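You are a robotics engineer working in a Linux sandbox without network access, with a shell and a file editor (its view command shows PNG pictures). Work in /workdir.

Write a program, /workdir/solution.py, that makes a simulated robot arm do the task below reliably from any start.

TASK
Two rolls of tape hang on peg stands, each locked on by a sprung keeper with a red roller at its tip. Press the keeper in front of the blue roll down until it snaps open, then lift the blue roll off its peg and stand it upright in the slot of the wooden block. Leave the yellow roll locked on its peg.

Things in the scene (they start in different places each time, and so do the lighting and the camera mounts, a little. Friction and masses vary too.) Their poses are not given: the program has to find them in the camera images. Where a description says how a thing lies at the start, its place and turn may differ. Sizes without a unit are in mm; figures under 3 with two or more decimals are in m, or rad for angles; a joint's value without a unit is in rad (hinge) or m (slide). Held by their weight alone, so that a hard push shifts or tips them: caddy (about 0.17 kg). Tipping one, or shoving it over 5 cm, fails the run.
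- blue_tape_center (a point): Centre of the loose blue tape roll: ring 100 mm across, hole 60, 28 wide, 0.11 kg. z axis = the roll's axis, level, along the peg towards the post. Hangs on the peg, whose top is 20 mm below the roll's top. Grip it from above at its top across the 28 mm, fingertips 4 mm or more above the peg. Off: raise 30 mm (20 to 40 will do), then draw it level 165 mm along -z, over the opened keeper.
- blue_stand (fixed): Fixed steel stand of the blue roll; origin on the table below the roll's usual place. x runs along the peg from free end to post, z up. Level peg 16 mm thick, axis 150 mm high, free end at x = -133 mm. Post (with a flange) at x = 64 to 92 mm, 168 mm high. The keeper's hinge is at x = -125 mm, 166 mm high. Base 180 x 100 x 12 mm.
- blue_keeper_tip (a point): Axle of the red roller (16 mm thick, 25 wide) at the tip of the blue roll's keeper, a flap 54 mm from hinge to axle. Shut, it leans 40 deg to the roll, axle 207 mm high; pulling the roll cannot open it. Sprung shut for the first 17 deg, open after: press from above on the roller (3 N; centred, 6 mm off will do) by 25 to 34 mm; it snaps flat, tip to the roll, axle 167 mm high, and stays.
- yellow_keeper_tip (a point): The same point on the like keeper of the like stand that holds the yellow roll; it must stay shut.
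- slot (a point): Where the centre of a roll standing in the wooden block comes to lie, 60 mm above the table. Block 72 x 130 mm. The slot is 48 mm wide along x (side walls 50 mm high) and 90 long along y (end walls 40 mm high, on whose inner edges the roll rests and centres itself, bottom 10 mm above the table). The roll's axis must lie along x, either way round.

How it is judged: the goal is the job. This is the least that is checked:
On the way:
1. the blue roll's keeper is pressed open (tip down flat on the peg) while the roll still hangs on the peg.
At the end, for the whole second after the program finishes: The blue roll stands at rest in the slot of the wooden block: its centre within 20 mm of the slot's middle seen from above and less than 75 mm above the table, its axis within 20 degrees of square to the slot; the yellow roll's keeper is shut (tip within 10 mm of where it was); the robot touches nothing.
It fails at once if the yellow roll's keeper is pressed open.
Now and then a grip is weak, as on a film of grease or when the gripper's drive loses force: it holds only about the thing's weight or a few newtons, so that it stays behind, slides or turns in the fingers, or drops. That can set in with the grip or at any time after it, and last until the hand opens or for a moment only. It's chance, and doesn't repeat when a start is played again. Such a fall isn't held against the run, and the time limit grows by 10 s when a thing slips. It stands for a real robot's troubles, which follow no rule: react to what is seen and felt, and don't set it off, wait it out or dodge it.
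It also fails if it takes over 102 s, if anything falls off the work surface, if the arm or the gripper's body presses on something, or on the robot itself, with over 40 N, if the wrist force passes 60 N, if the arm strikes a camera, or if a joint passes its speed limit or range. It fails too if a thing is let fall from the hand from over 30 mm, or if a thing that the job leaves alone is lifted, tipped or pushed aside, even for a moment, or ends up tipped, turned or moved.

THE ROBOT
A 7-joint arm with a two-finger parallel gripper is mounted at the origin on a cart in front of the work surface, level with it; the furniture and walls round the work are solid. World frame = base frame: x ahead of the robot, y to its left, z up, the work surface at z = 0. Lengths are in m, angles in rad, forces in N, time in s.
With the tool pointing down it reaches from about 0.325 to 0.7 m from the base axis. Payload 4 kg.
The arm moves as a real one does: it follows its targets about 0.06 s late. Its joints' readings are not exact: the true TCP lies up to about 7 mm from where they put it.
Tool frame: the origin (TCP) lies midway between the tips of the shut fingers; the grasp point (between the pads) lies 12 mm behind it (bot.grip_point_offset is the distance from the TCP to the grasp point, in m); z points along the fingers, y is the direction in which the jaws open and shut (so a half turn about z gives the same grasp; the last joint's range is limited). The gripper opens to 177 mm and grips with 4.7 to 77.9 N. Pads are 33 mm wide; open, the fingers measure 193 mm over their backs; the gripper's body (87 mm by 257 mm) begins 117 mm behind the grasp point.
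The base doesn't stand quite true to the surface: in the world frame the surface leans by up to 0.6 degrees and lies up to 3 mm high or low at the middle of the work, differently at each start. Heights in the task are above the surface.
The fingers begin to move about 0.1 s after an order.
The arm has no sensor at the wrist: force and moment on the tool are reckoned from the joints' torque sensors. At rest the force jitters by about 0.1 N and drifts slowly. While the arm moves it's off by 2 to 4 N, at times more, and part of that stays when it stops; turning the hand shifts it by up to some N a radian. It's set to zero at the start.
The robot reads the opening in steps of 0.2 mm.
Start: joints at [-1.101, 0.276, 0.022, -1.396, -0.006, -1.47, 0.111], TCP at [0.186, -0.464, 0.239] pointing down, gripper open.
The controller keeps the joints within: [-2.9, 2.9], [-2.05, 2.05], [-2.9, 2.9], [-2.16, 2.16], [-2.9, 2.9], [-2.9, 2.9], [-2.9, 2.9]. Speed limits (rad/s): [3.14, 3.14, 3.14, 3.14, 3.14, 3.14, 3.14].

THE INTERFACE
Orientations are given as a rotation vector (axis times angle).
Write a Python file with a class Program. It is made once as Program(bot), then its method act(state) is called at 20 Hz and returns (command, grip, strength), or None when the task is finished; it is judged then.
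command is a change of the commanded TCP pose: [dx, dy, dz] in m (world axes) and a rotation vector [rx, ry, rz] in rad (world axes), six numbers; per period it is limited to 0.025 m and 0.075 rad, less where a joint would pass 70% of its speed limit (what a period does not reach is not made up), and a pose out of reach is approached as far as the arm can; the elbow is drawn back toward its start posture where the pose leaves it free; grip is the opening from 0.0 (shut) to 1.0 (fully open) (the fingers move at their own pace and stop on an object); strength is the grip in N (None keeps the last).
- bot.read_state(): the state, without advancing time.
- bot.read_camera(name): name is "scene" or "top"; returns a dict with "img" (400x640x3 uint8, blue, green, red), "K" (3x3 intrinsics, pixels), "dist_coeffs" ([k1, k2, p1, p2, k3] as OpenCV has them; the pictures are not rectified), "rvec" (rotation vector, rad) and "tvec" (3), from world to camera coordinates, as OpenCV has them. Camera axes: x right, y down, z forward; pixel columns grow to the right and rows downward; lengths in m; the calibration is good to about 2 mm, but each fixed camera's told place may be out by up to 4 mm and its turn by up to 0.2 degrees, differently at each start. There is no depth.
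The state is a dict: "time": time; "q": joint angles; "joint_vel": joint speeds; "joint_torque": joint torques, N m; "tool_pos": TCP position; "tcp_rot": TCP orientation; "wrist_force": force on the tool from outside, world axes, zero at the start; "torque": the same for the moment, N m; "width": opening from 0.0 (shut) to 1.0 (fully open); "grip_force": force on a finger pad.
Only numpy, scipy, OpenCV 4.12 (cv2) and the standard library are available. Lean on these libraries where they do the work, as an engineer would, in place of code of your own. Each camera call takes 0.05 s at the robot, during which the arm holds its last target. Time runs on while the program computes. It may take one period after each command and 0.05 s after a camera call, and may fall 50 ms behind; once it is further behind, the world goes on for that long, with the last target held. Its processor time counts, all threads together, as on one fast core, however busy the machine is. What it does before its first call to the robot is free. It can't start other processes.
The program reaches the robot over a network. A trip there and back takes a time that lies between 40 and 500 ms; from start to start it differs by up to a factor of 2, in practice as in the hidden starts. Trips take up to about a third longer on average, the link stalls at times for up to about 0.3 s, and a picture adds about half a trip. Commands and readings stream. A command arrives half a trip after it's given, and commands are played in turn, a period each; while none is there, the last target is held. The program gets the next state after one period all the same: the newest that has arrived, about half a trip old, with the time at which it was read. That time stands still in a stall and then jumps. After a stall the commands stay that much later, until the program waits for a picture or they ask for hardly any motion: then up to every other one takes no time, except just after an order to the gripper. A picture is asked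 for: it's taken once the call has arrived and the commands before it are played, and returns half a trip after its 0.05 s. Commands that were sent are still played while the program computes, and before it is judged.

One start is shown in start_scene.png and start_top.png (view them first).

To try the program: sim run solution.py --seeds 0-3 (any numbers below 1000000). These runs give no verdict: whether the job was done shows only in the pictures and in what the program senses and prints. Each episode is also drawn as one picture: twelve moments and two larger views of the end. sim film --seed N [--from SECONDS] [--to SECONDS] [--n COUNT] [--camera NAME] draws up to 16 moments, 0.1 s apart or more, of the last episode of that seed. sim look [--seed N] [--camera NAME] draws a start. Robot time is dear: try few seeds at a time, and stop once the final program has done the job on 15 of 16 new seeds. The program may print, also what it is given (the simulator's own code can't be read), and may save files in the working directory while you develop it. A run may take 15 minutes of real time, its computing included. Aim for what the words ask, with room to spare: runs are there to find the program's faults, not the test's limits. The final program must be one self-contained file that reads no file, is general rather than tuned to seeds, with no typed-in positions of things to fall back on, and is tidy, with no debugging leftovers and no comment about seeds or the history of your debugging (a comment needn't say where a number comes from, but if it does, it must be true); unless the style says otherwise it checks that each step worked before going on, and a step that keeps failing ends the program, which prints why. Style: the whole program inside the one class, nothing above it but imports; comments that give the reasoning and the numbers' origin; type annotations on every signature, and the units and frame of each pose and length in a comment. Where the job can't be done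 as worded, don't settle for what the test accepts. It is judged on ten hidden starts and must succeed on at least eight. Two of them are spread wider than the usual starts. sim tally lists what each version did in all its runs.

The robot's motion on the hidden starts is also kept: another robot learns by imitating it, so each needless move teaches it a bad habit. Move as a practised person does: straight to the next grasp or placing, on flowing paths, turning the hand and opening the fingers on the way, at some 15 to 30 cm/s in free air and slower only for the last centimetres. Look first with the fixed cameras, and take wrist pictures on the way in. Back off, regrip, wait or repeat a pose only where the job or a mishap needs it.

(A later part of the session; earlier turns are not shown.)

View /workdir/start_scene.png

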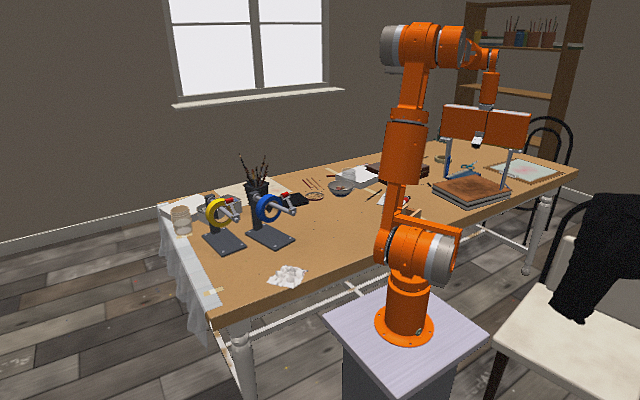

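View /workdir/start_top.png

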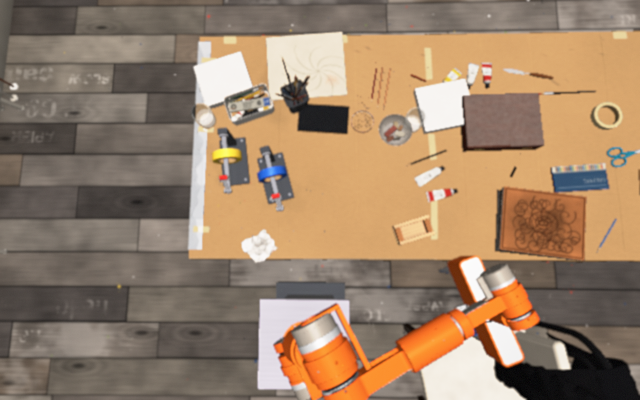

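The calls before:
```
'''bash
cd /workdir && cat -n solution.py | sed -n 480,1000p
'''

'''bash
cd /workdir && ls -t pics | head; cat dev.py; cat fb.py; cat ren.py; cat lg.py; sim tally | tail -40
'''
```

```text
   480	        return pose + np.r_[by, 0, 0, 0]
   481	
   482	    def hold(self, periods: int) -> Steps:
   483	        """Stay put."""
   484	        for _ in range(periods):
   485	            yield self.pose
   486	
   487	    def move(self, legs: Legs, guard: bool = False, loaded: bool = False, settle: bool = False,
   488	             jaws: tuple[float, float] | None = None) -> Steps:
   489	        """Follow `legs` in one flowing motion. Returns "blocked", "lost", or "" when all went well.
   490	
   491	        guard: stop on a push. loaded: stop if the jaws fall shut. settle: wait until the arm reports
   492	        its arrival. jaws: (s into the motion, opening in m) to order on the way.
   493	        """
   494	        poses = np.array([self.pose] + [pose for pose, _ in legs])
   495	        steps = np.diff(poses, axis=0)
   496	        # Yaw at up to 1.1 rad/s. Tilting swings the wrist on a 0.39 m lever, so it gets half of that.
   497	        spans = np.maximum(np.linalg.norm(steps[:, :3], axis=1) / [speed for _, speed in legs],
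   498	                           np.linalg.norm(steps[:, 3:] / [1.1, 0.55, 0.55], axis=1))
   499	        times = np.r_[0, np.cumsum(spans + 1e-6)]
   500	        # A 0.45 s window rounds the corners, by some millimetres, and eases the start and the stop.
   501	        window = np.hanning(11)[1:-1]
   502	        ticks = np.arange(2 - len(window), np.ceil(times[-1] / self.PERIOD) + len(window)) * self.PERIOD
   503	        path = np.column_stack([np.convolve(np.interp(ticks, times, column), window / window.sum(), "valid")
   504	                                for column in poses.T])
   505	        origin = self.sent[:3]      # m, arm frame
   506	        self.trail = [self.pose]
   507	        for tick in range(len(path) + 24 * settle):     # 1.2 s outlast the slowest link
   508	            if loaded and self.empty():
   509	                yield from self.brake()
   510	                return "lost"
   511	            # The wrist force is off by 2 to 4 N in motion and drifts as the hand turns, so watch for
   512	            # a jump. Readings from near the start may still tell of the step before.
   513	            usual, place = self.usual_force(), self.state["tool_pos"]
   514	            if guard and self.pushed(usual) and np.linalg.norm(place - origin) > 0.015:
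   515	                if not loaded or np.linalg.norm((place + self.offset(place) - path[-1, :3])[:2]) < 0.02:
   516	                    return "blocked"
   517	                # In mid-carry the arm is far past the bump by now: stop, and see whether it still pushes.
   518	                yield from self.brake()
   519	                yield from self.hold(16)
   520	                if self.pushed(usual) and not self.empty():
   521	                    return "blocked"
   522	                ahead = np.searchsorted(times[1:], (tick - len(window) // 2) * self.PERIOD)
   523	                trail = self.trail
   524	                trouble = yield from self.move(legs[min(ahead, len(legs) - 1):], guard, loaded, settle)
   525	                self.trail = trail + self.trail
   526	                return trouble
   527	            if tick >= len(path) and np.linalg.norm(place - self.sent[:3]) < 0.004:
   528	                break
   529	            if jaws is not None and tick * self.PERIOD >= jaws[0]:
   530	                self.opening = jaws[1]
   531	            self.trail.append(path[min(tick, len(path) - 1)])
   532	            yield self.trail[-1]
   533	        return ""
   534	
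   535	    def brake(self) -> Steps:
   536	        """Bring the motion under way to a stop within 0.15 s."""
   537	        last = self.pose - self.trail[max(len(self.trail) - 2, 0)]
   538	        for share in (0.7, 0.4, 0.15):
   539	            yield self.pose + share * last
   540	
   541	    def usual_force(self) -> np.ndarray:
   542	        """The wrist force that has been read of late, N, world axes."""
   543	        return np.median([state["wrist_force"] for state in self.recent], axis=0)
   544	
   545	    def pushed(self, usual: np.ndarray) -> bool:
   546	        """Whether the wrist force is far from `usual` (N); the jerks of a stalled link reach about 8 N."""
   547	        return bool(np.linalg.norm(self.state["wrist_force"] - usual) > 12)
   548	
   549	    def empty(self) -> bool:
   550	        """Whether the jaws have closed further than the roll would let them."""
   551	        return self.state["width"] * self.STROKE < self.WIDTH / 2
   552	
   553	    def route(self, start: np.ndarray, goal: np.ndarray, jaws: float, load: Plan | None = None) -> Legs:
   554	        """The shortest curve between two poses that takes the hand, `jaws` m open, round or over things.
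   555	
   556	        Each of a family of curves seen from above is pulled taut over the height map like a string.
   557	        """
   558	        points = self.hand_points(jaws)
   559	        if load is not None:
   560	            turn = Rotation.align_vectors([load.axis], [[1, 0, 0]])[0]
   561	            points = np.r_[points, turn.apply(self.ring[0][:24, [0, 3]].reshape(-1, 3)) + load.centre]
   562	        s = np.linspace(0, 1, 33)[:, None]
   563	        line = start + s * (goal - start)
   564	        hand = np.einsum("sij,pj->spi", self.rotation(line).as_matrix(), points)    # m from the TCP, world axes
   565	        chord = goal[:2] - start[:2]
   566	        side = np.array([-chord[1], chord[0]]) / (np.linalg.norm(chord) + 1e-9)
   567	        # No nearer to the base axis than the arm's reach of 0.325 m, or than the ends are.
   568	        nearest = min(0.325, np.linalg.norm(start[:2]), np.linalg.norm(goal[:2])) - 0.002
   569	        best, shortest = line, np.inf
   570	        # Sideways offsets of a cubic Bezier curve's two inner points, m.
   571	        for first, second in product((0, 0.05, -0.05, 0.1, -0.1, 0.15, -0.15, 0.22, -0.22), repeat=2):
   572	            path = line.copy()
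   573	            path[:, :2] += 3 * s * (1 - s) * (first * (1 - s) + second * s) * side
   574	            run = np.r_[0, np.cumsum(np.linalg.norm(np.diff(path[:, :2], axis=0), axis=1) + 1e-9)]
   575	            if run[-1] > shortest or np.linalg.norm(path[:, :2], axis=1).min() < nearest:
   576	                continue
   577	            cells = self.cell(path[:, None, :2] + hand[..., :2])
   578	            need = (self.heights[cells[..., 1], cells[..., 0]] - hand[..., 2]).max(axis=1)
   579	            # 20 mm of room near the ends, 35 mm where the hand is fast and the corners are cut more.
   580	            need += 0.02 + np.minimum(0.015, 0.2 * np.minimum(run, run[-1] - run))
   581	            need[[0, -1]] = start[2], goal[2]
   582	            knots = [0]
   583	            while knots[-1] < len(run) - 1:
   584	                i = knots[-1]
   585	                knots.append(i + 1 + int(np.argmax((need[i + 1:] - need[i]) / (run[i + 1:] - run[i]))))
   586	            path[:, 2] = np.interp(run, run[knots], need[knots])
   587	            length = np.linalg.norm(np.diff(path[:, :3], axis=0), axis=1).sum()
   588	            if length < shortest:
   589	                best, shortest = path, length
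   590	        # Arrive braking at 0.35 m/s^2: after a harder stop the base joint rings by some millimetres.
   591	        left = np.cumsum(np.linalg.norm(np.diff(best[::-1, :3], axis=0), axis=1))[::-1]
   592	        return list(zip(best[1:], np.minimum(self.FAST, np.sqrt(0.7 * left + 1e-3))))
   593	
   594	    @staticmethod
   595	    def hand_points(jaws: float) -> np.ndarray:
   596	        """The fingertips' corners, `jaws` m apart, and points on the gripper's body; m, tool frame."""
   597	        tips = product((-0.0165, 0.0165), (-jaws / 2 - 0.008, jaws / 2 + 0.008), (0.0,))
   598	        body = product((-0.045, 0.0, 0.045), np.linspace(-0.129, 0.129, 9), (-0.129,))
   599	        back = product((-0.03, 0.03), np.linspace(-0.129, 0.129, 7), (-0.19, -0.245))
   600	        return np.array([*tips, *body, *back])
   601	
   602	    def cell(self, xy: np.ndarray) -> np.ndarray:
   603	        """(column, row) in the maps for points (m, table frame)."""
   604	        return np.clip(np.rint((xy - self.CORNER) / self.CELL), 0, np.array(self.GRID) - 1).astype(np.int32)
   605	
   606	    def height_map(self, quads: np.ndarray) -> np.ndarray:
   607	        """Map of the height in m of the highest of `quads` (m, table frame) over each cell."""
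   608	        heights = np.zeros(self.GRID[::-1], np.float32)
   609	        for quad in quads[np.argsort(quads[..., 2].max(axis=1))]:
   610	            cv2.fillConvexPoly(heights, self.cell(quad[:, :2]), float(quad[:, 2].max()))
   611	        return heights
   612	
   613	    # ------------------------------------------------------------------------------ tying the camera to the arm
   614	
   615	    def offset(self, place: np.ndarray) -> np.ndarray:
   616	        """Table frame less arm frame, in m, near `place` (m, either frame).
   617	
   618	        With x + iy as a complex number, the camera's error is the same everywhere and the arm's turns
   619	        with its bearing about the base. This is the least-squares blend of the sightings for that model.
   620	        """
   621	        xy = (1 + np.exp(1j * (np.arctan2(place[1], place[0]) - self.bearings))) @ self.gains
   622	        return np.array([xy.real, xy.imag, -self.rise])
   623	
   624	    def sight_hand(self, top: dict) -> None:
   625	        """Use a top picture of the resting hand to improve offset()."""
   626	        self.sightings.append((top, self.state))
   627	        self.calibrate()
   628	
   629	    def calibrate(self) -> None:
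   630	        """Work out offset() anew. The arm stays where it is, so its pose in the table frame changes."""
   631	        found = [(state["tool_pos"], self.find_plate(top, state)) for top, state in self.sightings]
   632	        found = [(place, error) for place, error in found if error is not None]
   633	        self.bearings = np.array([np.arctan2(place[1], place[0]) for place, _ in found])
   634	        # 0.05 is the variance of a sighting, about (0.7 mm)^2, over that of either error, (3 mm)^2.
   635	        covariance = 1 + np.exp(1j * np.subtract.outer(self.bearings, self.bearings)) + 0.05 * np.eye(len(found))
   636	        self.gains = np.linalg.solve(covariance, np.array([complex(*error) for _, error in found], complex))
   637	        self.pose = self.shift(self.sent, self.offset(self.sent))
   638	
   639	    def find_plate(self, top: dict, state: dict) -> np.ndarray | None:
   640	        """Where the white plate on the gripper's back is seen, less where `state` puts it: (x, y) in m.
   641	
   642	        Measured in pictures: the plate is 46 x 250 mm with an orange rim, 245 mm behind the TCP. The
   643	        arm hides parts of it, but one end and some of a side are enough. None if they don't show.
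   644	        """
   645	        axes = Rotation.from_rotvec(state["tcp_rot"]).as_matrix()
   646	        corner = state["tool_pos"] - self.rise * self.UP + axes @ [-0.060, -0.160, -0.245]
   647	        view = self.rectify(top, corner, axes[:, :2] * 0.001, (121, 321)).astype(np.float32)   # 1 px is 1 mm
   648	        pale = cv2.dilate((view.min(axis=2) > 130).astype(np.uint8), np.ones((7, 7)))
   649	        # Blue less red rises from orange to white and falls again on the far side.
   650	        lengthwise, crosswise = np.gradient(cv2.GaussianBlur(view[..., 0] - view[..., 2], (0, 0), 1.2)) * pale
   651	        shifts = []     # px along the tool's x, then its y
   652	        for slope, half in ((crosswise[40:281].T, 23), (lengthwise[:, 45:76], 125)):
   653	            tried = np.arange(-18, 19)
   654	            middles = tried + len(slope) // 2
   655	            score = slope.clip(0).mean(axis=1)[middles - half] + (-slope).clip(0).mean(axis=1)[middles + half]
   656	            score *= np.exp(-0.5 * (tried / 20) ** 2)       # the arm's own edge can rival a lone true one
   657	            i = int(np.argmax(score))
   658	            if score[i] < 6 or i in (0, len(score) - 1):
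   659	                return None
   660	            left, peak, right = score[i - 1:i + 2]
   661	            shifts.append(tried[i] + 0.5 * (left - right) / (left - 2 * peak + right))    # the parabola's top
   662	        return axes[:2, :2] @ shifts * 0.001
   663	
   664	    # ------------------------------------------------------------------------------ finding the stands and the block
   665	
   666	    def look(self, camera: str) -> dict:
   667	        """Take a picture. It is taken after all commands have been played, so the arm is at rest."""
   668	        shot = dict(self.bot.read_camera(camera))
   669	        shot["R"] = cv2.Rodrigues(shot["rvec"])[0]
   670	        shot["eye"] = -shot["R"].T @ shot["tvec"]       # the camera's place, m, world frame
   671	        self.state = self.bot.read_state()
   672	        # What the controller cuts from a command is never made up, so catch up with the arm if it is far off.
   673	        free = np.abs(self.state["joint_vel"]).max() < 0.02 and np.linalg.norm(self.state["wrist_force"]) < 8
   674	        turn = (self.rotation(self.sent).inv() * Rotation.from_rotvec(self.state["tcp_rot"])).magnitude()
   675	        if free and (np.linalg.norm(self.state["tool_pos"] - self.sent[:3]) > 0.012 or turn > 0.05):
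   676	            self.sent = self.read_pose()
   677	            self.pose = self.shift(self.sent, self.offset(self.sent))
   678	        return shot
   679	
   680	    def survey(self, scene: dict, top: dict) -> np.ndarray:
   681	        """Find the stands and the block, and map the table. Returns the blue roll's lie."""
   682	        self.sight_hand(top)
   683	        steps = (0.0015, 0.0015, 0.015, 0.0015)     # each moves the outline by about half a pixel
   684	        # Each stand: [x, y, yaw] of its frame in the table frame, then its roll's x in the stand frame.
   685	        self.stand = self.fit(top, self.stand_model, self.find_stand(top, "blue"), steps, (2, 1.5, 1, 0.5, 0.5))
   686	        yellow = self.fit(top, self.stand_model, self.find_stand(top, "yellow"), steps, (2, 1))
   687	        # The block: [x, y, yaw] of the slot in the table frame.
   688	        self.block = self.fit(top, self.block_model, self.find_block(top), (0.0015, 0.0015, 0.025), (2, 1.5, 1, 1, 0.5, 0.5, 0.5, 0.5))
   689	
   690	        # How far from its projected place the scene camera shows the shut roller, px.
   691	        axle = self.project(scene, self.on_stand(*self.SHUT))[0]
   692	        roller = self.find_roller(scene, axle)
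   693	        self.roller_shift = np.zeros(2) if roller is None else roller - axle
   694	
   695	        fixed = self.join(self.stand_model(yellow), self.block_model(self.block))[0]
   696	        unlocked = np.r_[fixed, self.stand_model(self.stand, self.OPEN, with_roll=False)[0]]
   697	        # For routes, grown by 20 mm all round: things as they stand now, and once the keeper is open.
< truncated lines 219-324 >
... np.arange(-0.13, 0.05, 0.015)]
   804	        # Or at the largest blue patch in reach: flat, upright or leaning.
   805	        patches = [(area, *place) for place, area in self.patches(top, "blue", 0.05, gaps=7) if np.linalg.norm(place[:2]) < 0.85]
   806	        if patches:
   807	            pixel = self.project(top, np.array(max(patches)[1:]))[0]
   808	            turns = [(0, np.pi / 2)] + [(yaw, 0) for yaw in np.arange(6) * np.pi / 6]
   809	            turns += product(np.arange(8) * np.pi / 4, (0.6, 1.15))
   810	            for turn in turns:
   811	                lie = np.r_[self.unproject(top, pixel, 0.05), turn]
   812	                guesses.append(np.r_[self.unproject(top, pixel, self.rest_height(lie)), turn])
   813	        misfits = [self.fit_roll(shots, lie, rounds=0)[1] for lie in guesses]
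   814	        fits = []
   815	        for i in np.argsort(misfits)[:4]:
   816	            lie = self.fit_roll(shots, guesses[i])[0]
   817	            lie[2] = self.hang_height(self.stand_place(lie[:3])[0]) if self.hangs(lie) else self.rest_height(lie)
   818	            fits.append(self.fit_roll(shots, lie))
   819	        lie, _, seen = fits[int(np.argmin([misfit for _, misfit, _ in fits]))]
   820	        # The same lie, written with its tilt within a quarter turn.
   821	        axis = self.attitude(lie).apply([1, 0, 0])
   822	        lie[3:] = np.arctan2(axis[1], axis[0]), np.arcsin(np.clip(axis[2], -1, 1))
   823	        if not self.hangs(lie):
   824	            return lie, False, seen
   825	        # On the peg only its place along it is free, and the closing jaws will square it.
   826	        along = self.stand_place(lie[:3])[0]
   827	        return np.r_[self.on_stand(along, self.HANG_Z if along > -0.035 else lie[2]), self.stand[2], 0], True, seen
   828	
   829	    def hangs(self, lie: np.ndarray) -> bool:
   830	        """Whether the blue stand's peg passes through the hole of a roll with this lie."""
   831	        x, y, z = self.stand_place(lie[:3])
   832	        return bool(-0.147 < x < 0.064 and abs(y) < 0.025 and z > 0.105)
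   833	
   834	    def hang_height(self, along: float) -> float:
   835	        """Height in m of the centre of a roll that hangs at x = `along` m in the stand frame."""
   836	        # On the hinge, on the open roller (whose ends meet the hole 27 mm above its centre), on the bare peg.
   837	        on_roller = self.OPEN[1] + self.ROLLER - 0.027
   838	        return float(np.interp(along, [-0.125, -0.087, -0.059, -0.045], [0.144, on_roller, on_roller, self.HANG_Z]))
   839	
   840	    def rest_height(self, lie: np.ndarray) -> float:
   841	        """Height in m at which the centre of a roll with this lie rests on the table, a base or the block."""
   842	        rims = self.attitude(lie).apply(self.ring[0][:, 0])
   843	        columns, rows = self.cell(lie[:2] + rims[:, :2]).T
   844	        return float((self.ground[rows, columns] - rims[:, 2]).max())
   845	
   846	    def fit_roll(self, shots: list[dict], guess: np.ndarray, stiffness: float = 1.0,
   847	                 rounds: int = 8) -> tuple[np.ndarray, float, list[float]]:
   848	        """Fit the roll's outline to the blue in `shots`. Returns (lie, misfit, overlap in each shot, 0 to 1).
   849	
   850	        One camera can't tell height or a small tilt, so springs of the given stiffness hold these to the guess.
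   851	        """
   852	        blue_faces = np.flatnonzero(self.ring[1] < 10)      # the hole is lined with cardboard
   853	        size = np.array([72, 72])                           # px; the roll spans at most about 45
   854	        windows = []
   855	        for shot in shots:
   856	            corner = np.rint(self.project(shot, guess[:3])[0] - size / 2)
   857	            if "blue" not in shot:
   858	                shot["blue"], shot["arm"] = (self.colour_mask(shot, name).astype(np.float32) for name in ("bluish", "orange"))
   859	            middle = corner + (size - 1) / 2 + shot.get("shift", 0)
   860	            blue, arm = (cv2.GaussianBlur(cv2.getRectSubPix(shot[name], size, middle), (0, 0), 1.2) for name in ("blue", "arm"))
   861	            windows.append((shot, corner, blue, arm))
   862	
   863	        def outlines(lie: np.ndarray) -> list[np.ndarray]:
   864	            model = self.put((self.ring[0][blue_faces], blue_faces * 0), lie[:3], self.attitude(lie).as_rotvec())
   865	            drawn = (self.paint(shot, model, corner, size, 4).astype(np.float32) for shot, corner, _, _ in windows)
   866	            return [cv2.GaussianBlur(cv2.resize(image, size, interpolation=cv2.INTER_AREA), (0, 0), 1.2) for image in drawn]
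   867	
   868	        def residuals(lie: np.ndarray) -> np.ndarray:
   869	            # Blue that is missing may just be hidden, so it counts less, and not at all behind the arm.
   870	            gaps = [(blue - drawn) * np.where(blue > drawn, 1, 0.6 * (1 - arm))
   871	                    for drawn, (_, _, blue, arm) in zip(outlines(lie), windows)]
   872	            return np.r_[np.ravel(gaps), stiffness * (lie - guess)[[2, 4]] / [0.004, 0.15]]
   873	
   874	        def slopes(lie: np.ndarray) -> np.ndarray:
   875	            return np.column_stack([(residuals(lie + d) - residuals(lie - d)) / (2 * d.sum()) for d in np.diag(steps)])
   876	
   877	        steps = np.array([0.0015, 0.0015, 0.0015, 0.04, 0.04])      # each moves the rim by about half a pixel
   878	        lie = least_squares(residuals, guess, slopes, x_scale=steps, max_nfev=rounds, ftol=0.01).x if rounds else guess
   879	        # Less all the blue in the windows, so that fits in different places can be compared.
   880	        misfit = (residuals(lie) ** 2).sum() - sum((blue ** 2).sum() for _, _, blue, _ in windows)
   881	        seen = [float(np.minimum(drawn, blue).sum() / (np.maximum(drawn, blue).sum() + 1e-6))
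   882	                for drawn, (_, _, blue, _) in zip(outlines(lie), windows)]
   883	        return lie, float(misfit), seen
   884	
   885	    # ------------------------------------------------------------------------------ pictures
   886	
   887	    def colour_mask(self, shot: dict, colour: str) -> np.ndarray:
   888	        """The pixels of one colour. The bounds were read from pictures under different lights."""
   889	        if colour in ("blue", "bluish"):
   890	            # Haze washes the roll's dark side out to nearly grey; "bluish" goes as far as the steel allows.
   891	            blue, green, red = cv2.split(shot["img"].astype(np.float32))
   892	            mask = blue - np.maximum(red, 0.85 * green) > (0.22 if colour == "blue" else 0.12) * blue + 6
   893	            return cv2.medianBlur((mask & (blue > green)).astype(np.uint8), 3) > 0
   894	        if colour == "yellow":      # less blue than the table and hardly redder; for the top camera only
   895	            blue, green, red = cv2.split(self.tint(shot))
   896	            return (green - blue > 0.25) & (red - green < 0.1)
   897	        hue, saturation, value = cv2.split(cv2.cvtColor(shot["img"], cv2.COLOR_BGR2HSV))    # hue from 0 to 180
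   898	        if colour == "red":
   899	            return ((hue < 6) | (hue > 172)) & (saturation > 130) & (value > 100)
   900	        return (hue > 4) & (hue < 17) & (saturation > 165) & (value > 50)                   # the robot's orange
   901	
   902	    def patches(self, top: dict, colour: str, height: float, gaps: int = 1) -> list[tuple[np.ndarray, float]]:
   903	        """(centre in m in the table frame, area in m^2) of each patch of a colour, taken to be `height` m high.
   904	
   905	        Gaps narrower than `gaps` px, as where a peg crosses a patch, are bridged.
   906	        """
   907	        mask = cv2.morphologyEx(self.colour_mask(top, colour).astype(np.uint8), cv2.MORPH_CLOSE, np.ones((gaps, gaps)))
   908	        _, _, stats, centres = cv2.connectedComponentsWithStats(mask)
   909	        pixel = (top["eye"][2] - height) / top["K"][0, 0]       # m across
   910	        return [(self.unproject(top, centre, height), area * pixel ** 2)
   911	                for centre, area in zip(centres[1:], stats[1:, cv2.CC_STAT_AREA]) if area >= 8]
   912	
   913	    def tint(self, top: dict) -> np.ndarray:
   914	        """Log of each pixel's colour over the bare table's, which cancels the lighting."""
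   915	        # Most of what lies ahead of the robot and in its reach is bare table.
   916	        ahead = np.array([[r * np.cos(b), r * np.sin(b), 0] for r, b in product(np.linspace(0.35, 0.7, 15), np.linspace(-0.7, 0.7, 30))])
   917	        columns, rows = np.rint(self.project(top, ahead)).astype(int).T
   918	        table = np.median(top["img"][rows, columns], axis=0).astype(np.float32)
   919	        return np.log((top["img"] + np.float32(10)) / (table + 10))     # 10 tames the noise of dark pixels
   920	
   921	    def table_map(self, top: dict, height: float) -> np.ndarray:
   922	        """Map of tint() in the plane `height` m above the table."""
   923	        return self.rectify(dict(top, img=self.tint(top)), np.r_[self.CORNER, height], np.eye(3)[:, :2] * self.CELL, self.GRID)
   924	
   925	    @staticmethod
   926	    def project(shot: dict, points: np.ndarray) -> np.ndarray:
   927	        """Pixels (n, 2) of points (m, table frame)."""
   928	        pixels = cv2.projectPoints(points.reshape(-1, 3), shot["rvec"], shot["tvec"], shot["K"], shot["dist_coeffs"])[0]
   929	        return pixels.reshape(-1, 2)
   930	
   931	    @staticmethod
   932	    def unproject(shot: dict, pixel: np.ndarray, height: float) -> np.ndarray:
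   933	        """The point (m, table frame) that is `height` m high and seen at `pixel`."""
   934	        ray = shot["R"].T @ np.r_[cv2.undistortPoints(pixel.reshape(1, 1, 2), shot["K"], shot["dist_coeffs"]).ravel(), 1]
   935	        return shot["eye"] + ray * (height - shot["eye"][2]) / ray[2]
   936	
   937	    @staticmethod
   938	    def rectify(shot: dict, corner: np.ndarray, axes: np.ndarray, size: tuple[int, int]) -> np.ndarray:
   939	        """A square-on view of a plane: its pixel (u, v) shows the point corner + axes @ (u, v); m, table frame."""
   940	        to_camera = np.c_[shot["R"] @ axes, shot["R"] @ corner + shot["tvec"]]
   941	        maps = cv2.initUndistortRectifyMap(shot["K"], shot["dist_coeffs"], np.linalg.inv(to_camera), np.eye(3), size, cv2.CV_32FC1)
   942	        return cv2.remap(shot["img"], *maps, cv2.INTER_CUBIC)
   943	
   944	    def paint(self, shot: dict, model: Model, corner: np.ndarray, size: np.ndarray, fine: int) -> np.ndarray:
   945	        """Draw each face's group + 1 in a window of a picture (`corner` and `size` in px), `fine` times finer."""
   946	        quads, groups = model
   947	        rays = quads.mean(axis=1) - shot["eye"]
   948	        normals = np.cross(quads[:, 2] - quads[:, 0], quads[:, 3] - quads[:, 1])
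   949	        facing = np.flatnonzero((normals * rays).sum(axis=1) < 0)
   950	        # Seen from above, high faces hide low ones; among equals, level and near ones go on top.
   951	        z = quads[facing, :, 2]
   952	        facing = facing[np.argsort(z.max(axis=1) + 0.2 * z.mean(axis=1) - 0.05 * np.linalg.norm(rays[facing], axis=1))]
   953	        pixels = (self.project(shot, quads[facing]) - corner + 0.5) * fine - 0.5
   954	        labels = np.zeros(size[::-1] * fine, np.uint8)
   955	        for quad, group in zip(np.rint(pixels * 16).astype(np.int32).reshape(-1, 4, 2), groups[facing].tolist()):
   956	            cv2.fillConvexPoly(labels, quad, group + 1, cv2.LINE_8, 4)      # 4 bits of fraction
   957	        return labels
   958	
   959	    def fit(self, top: dict, build: Callable[[np.ndarray], Model], guess: np.ndarray, steps: Sequence[float],
   960	            blurs: Sequence[float]) -> np.ndarray:
   961	        """Adjust the numbers given to `build` until its shape, drawn, matches the top picture.
   962	
   963	        A pixel covers 3.5 mm, so only a match of the whole shape is exact enough. There is one
   964	        Gauss-Newton step for each of `blurs` (px, coarse to fine), with slopes taken over `steps`.
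   965	        The faces' colours are solved for as well, so the lighting doesn't matter.
   966	        """
   967	        fine, x = 4, np.array(guess, float)
   968	        outline = self.project(top, build(x)[0])
   969	        corner = np.maximum(outline.min(axis=0).astype(int) - 9, 0)     # of the window, px
   970	        w, h = size = np.minimum(outline.max(axis=0).astype(int) + 10, top["img"].shape[1::-1]) - corner
   971	        photo = top["img"][corner[1]:corner[1] + h, corner[0]:corner[0] + w].astype(np.float32)
   972	        pixel_of = np.arange(h * fine)[:, None] // fine * w + np.arange(w * fine) // fine
   973	        count = build(x)[1].max() + 2       # labels: the background, then the groups
   974	
   975	        def blur(image: np.ndarray, sigma: float) -> np.ndarray:
   976	            return cv2.GaussianBlur(image, (0, 0), sigma).reshape(h, w, -1)
   977	
   978	        def draw(numbers: np.ndarray) -> np.ndarray:
   979	            image = cv2.LUT(cv2.merge([self.paint(top, build(numbers), corner, size, fine)] * 4), palette)
   980	            image = cv2.resize(image, (w, h), interpolation=cv2.INTER_AREA).astype(np.float32)
   981	            return blur(image[..., :3] + image[..., 3:] / 255 * behind, soft)[near]
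   982	
   983	        for sigma in blurs:
   984	            soft = np.hypot(0.8, sigma)     # the lens itself blurs by about 0.8 px
   985	            # The share of each pixel that each label covers.
   986	            labels = pixel_of * count + self.paint(top, build(x), corner, size, fine)
   987	            cover = np.bincount(labels.ravel(), minlength=w * h * count).reshape(h, w, count).astype(np.float32) / fine ** 2
   988	            # What lies behind the shape is filled in from the picture around it.
   989	            away = cv2.erode((cover[..., 0] > 0.99).astype(np.float32), np.ones((2 * int(sigma + 1.5) + 1,) * 2))[..., None]
   990	            near = away[..., 0] == 0
   991	            behind = np.where(away > 0, photo, (blur(photo * away, 2 + sigma) + 1e-6 * photo) / (blur(away, 2 + sigma) + 1e-6))
   992	            shares, seen = blur(cover[..., 1:].copy(), soft)[near], blur(photo, sigma)[near]
   993	            wanted = seen - blur(cover[..., :1] * behind, soft)[near]
   994	            # The colours; a face that hardly shows keeps to the picture's average under it. Pixels
   995	            # over 20 grey levels off (screws, clutter) lose weight.
   996	            average = shares.T @ seen / (shares.sum(axis=0)[:, None] + 1e-6)
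   997	            weight = np.ones(len(seen), np.float32)
   998	            for _ in range(2):
   999	                weighted = shares.T * weight
  1000	                inverse = np.linalg.inv(weighted @ shares + 0.1 * np.eye(count - 1))
```

```text
film_48_31.png
film_47_30.png
film_46_31.png
film_45_30.png
film_44_35.png
film_44_34.png
film_44_33.png
film_44_32.png
part_2_27.png
film_38_29.png
import pickle, numpy as np, time
ns={}; exec(open('/workdir/solution.py').read(),ns); Base=ns['Program']
np.set_printoptions(precision=1,suppress=True,linewidth=200)
class Program(Base):
    def __init__(s,bot):
        super().__init__(bot); s.log=[]; s.shots=[]; s.key=None
    def phase(s):
        g=s.script; n=[]
        while g is not None and hasattr(g,'gi_code'): n.append(g.gi_code.co_name); g=g.gi_yieldfrom
        return '/'.join(n[1:])
    def look(s,c):
        sh=super().look(c); s.shots.append((c,sh,s.state,len(s.log)))
        if s.key is None: s.key=int(sh['img'].sum()); print('ID',s.key)
        return sh
    def save(s):
        pickle.dump(dict(log=s.log,shots=s.shots,**{k:getattr(s,k,None) for k in('stand','other','block','offsets','rise')}),open(f'/workdir/data/tmp{s.key}.pkl','wb'))
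    def act(s,st):
        r=super().act(st); s.log.append((s.phase(),st,s.pose.copy(),s.opening))
        if r is None or (len(s.log)%40==0 and getattr(s,'often',False)): s.save()
        if r is None: s.report()
        return r
    def report(s):
        L=s.log; pr=[l for l in L if 'unlock' in l[0]]; near=[l[1] for l in pr if s.stand_place(l[1]['tool_pos'])[0]<-.06]
        print('plates',[None if (e:=s.find_plate(*x)) is None else np.round(e*1000,1).tolist() for x in s.sightings],'rise %.1f'%(s.rise*1000),
              'depth %.1f'%((.215+s.rise-min(x['tool_pos'][2] for x in near))*1000),'Fpress %.0f'%max(x['wrist_force'][2] for x in near),
              'Fcarry %.0f'%max([np.linalg.norm(l[1]['wrist_force']) for l in L if 'deliver' in l[0] or 'find_roll' in l[0]]+[0]),
              'mingrip %.1f'%min([l[1]['grip_force'] for l in L if 'deliver/move' in l[0]]+[99]))
    def plan(s,lie,hanging,sp):
        t=time.process_time(); p=super().plan(lie,hanging,sp)
        if s.log: print('plan t=%.1f'%s.state['time'],'lie',lie[:3]*1000,np.degrees(lie[3:]),hanging,'grasp',np.degrees(p.grasp[3:]),'seat',np.degrees(p.seat[3:]),p.width,len(p.exits),'cpu %.2f'%(time.process_time()-t))
        return p
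    def in_slot(s,lie):
        r=super().in_slot(lie); c,n=np.cos(s.block[2]),np.sin(s.block[2]); d=lie[:2]-s.block[:2]
        s.last='slot err x %.1f y %.1f z %.1f yaw %.1f tilt %.1f'%((c*d[0]+n*d[1])*1000,(c*d[1]-n*d[0])*1000,lie[2]*1000,(np.degrees(lie[3]-s.block[2])+90)%180-90,np.degrees(lie[4]))
        if s.phase()=='' and getattr(s,'prev',None)!=s.last and r: print(s.last); s.prev=s.last
        return r
exec(open('/workdir/dev.py').read()); Dev=Program
class Program(Dev):
    often=True
    def plan(s,l,h,sp):
        s.LIFT=.0355 if s.log else .021
        p=super().plan(l,h,sp); return p._replace(seat=s.shift(p.seat,-.013*np.array([np.cos(s.block[2]),np.sin(s.block[2]),0])))
import sys,re,os
seed=None
for l in sys.stdin:
    print(l,end='')
    m=re.match(r'seed (\d+)',l)
    if m: seed=m.group(1)
    m=re.search(r'ID (\d+)',l)
    if m and os.path.exists(f'data/tmp{m.group(1)}.pkl'): os.rename(f'data/tmp{m.group(1)}.pkl',f'data/r{seed}.pkl')
import pickle,sys,numpy as np
np.set_printoptions(precision=1,suppress=True,linewidth=200)
r=pickle.load(open(f'data/r{sys.argv[1]}.pkl','rb')); a,b,k=map(float,sys.argv[2:5])
for i,(ph,s,p,o) in enumerate(r['log']):
    if a<=s['time']<=b and i%k==0: print(i,ph,'%.2f'%s['time'],s['tool_pos']*1000,p[:3]*1000,s['wrist_force'],'%.1f %.1f'%(s['width']*177,s['grip_force']),'q7 %.2f'%s['q'][6])
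versions 1-4: 21 runs
version 5, exp2.py: 1 runs, on seeds 14; peak wrist force 25 N, highest fall 0 mm, largest shift of a thing to be left alone 0 mm
version 6, exp2.py: 1 runs, on seeds 14; peak wrist force 42 N, highest fall 0 mm, largest shift of a thing to be left alone 0 mm
version 7, exp3.py: 1 runs, on seeds 14; peak wrist force 3 N, highest fall 0 mm, largest shift of a thing to be left alone 0 mm
version 8, dev.py: 4 runs, on seeds 2,10,16-17; peak wrist force 22 N, highest fall 2 mm, largest shift of a thing to be left alone 0 mm
version 9, drop.py: 4 runs, on seeds 20-23; peak wrist force 25 N, highest fall 79 mm, largest shift of a thing to be left alone 0 mm
version 10, drop.py: 6 runs, on seeds 24-29; peak wrist force 26 N, highest fall 558 mm, largest shift of a thing to be left alone 0 mm
version 11, fa.py: 1 runs, on seeds 30; peak wrist force 1 N, highest fall 0 mm, largest shift of a thing to be left alone 0 mm
version 12, fb.py: 1 runs, on seeds 31; peak wrist force 0 N, highest fall 0 mm, largest shift of a thing to be left alone 0 mm
version 13, drop.py: 4 runs, on seeds 32-35; peak wrist force 27 N, highest fall 81 mm, largest shift of a thing to be left alone 0 mm
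version 14, fa.py: 1 runs, on seeds 30; peak wrist force 33 N, highest fall 533 mm, largest shift of a thing to be left alone 0 mm
version 15, fb.py: 2 runs, on seeds 31; peak wrist force 54 N, highest fall 120 mm, largest shift of a thing to be left alone 0 mm
version 16, fc.py: 1 runs, on seeds 30; peak wrist force 36 N, highest fall 2 mm, largest shift of a thing to be left alone 0 mm
The program as it stands hasn't run.
```

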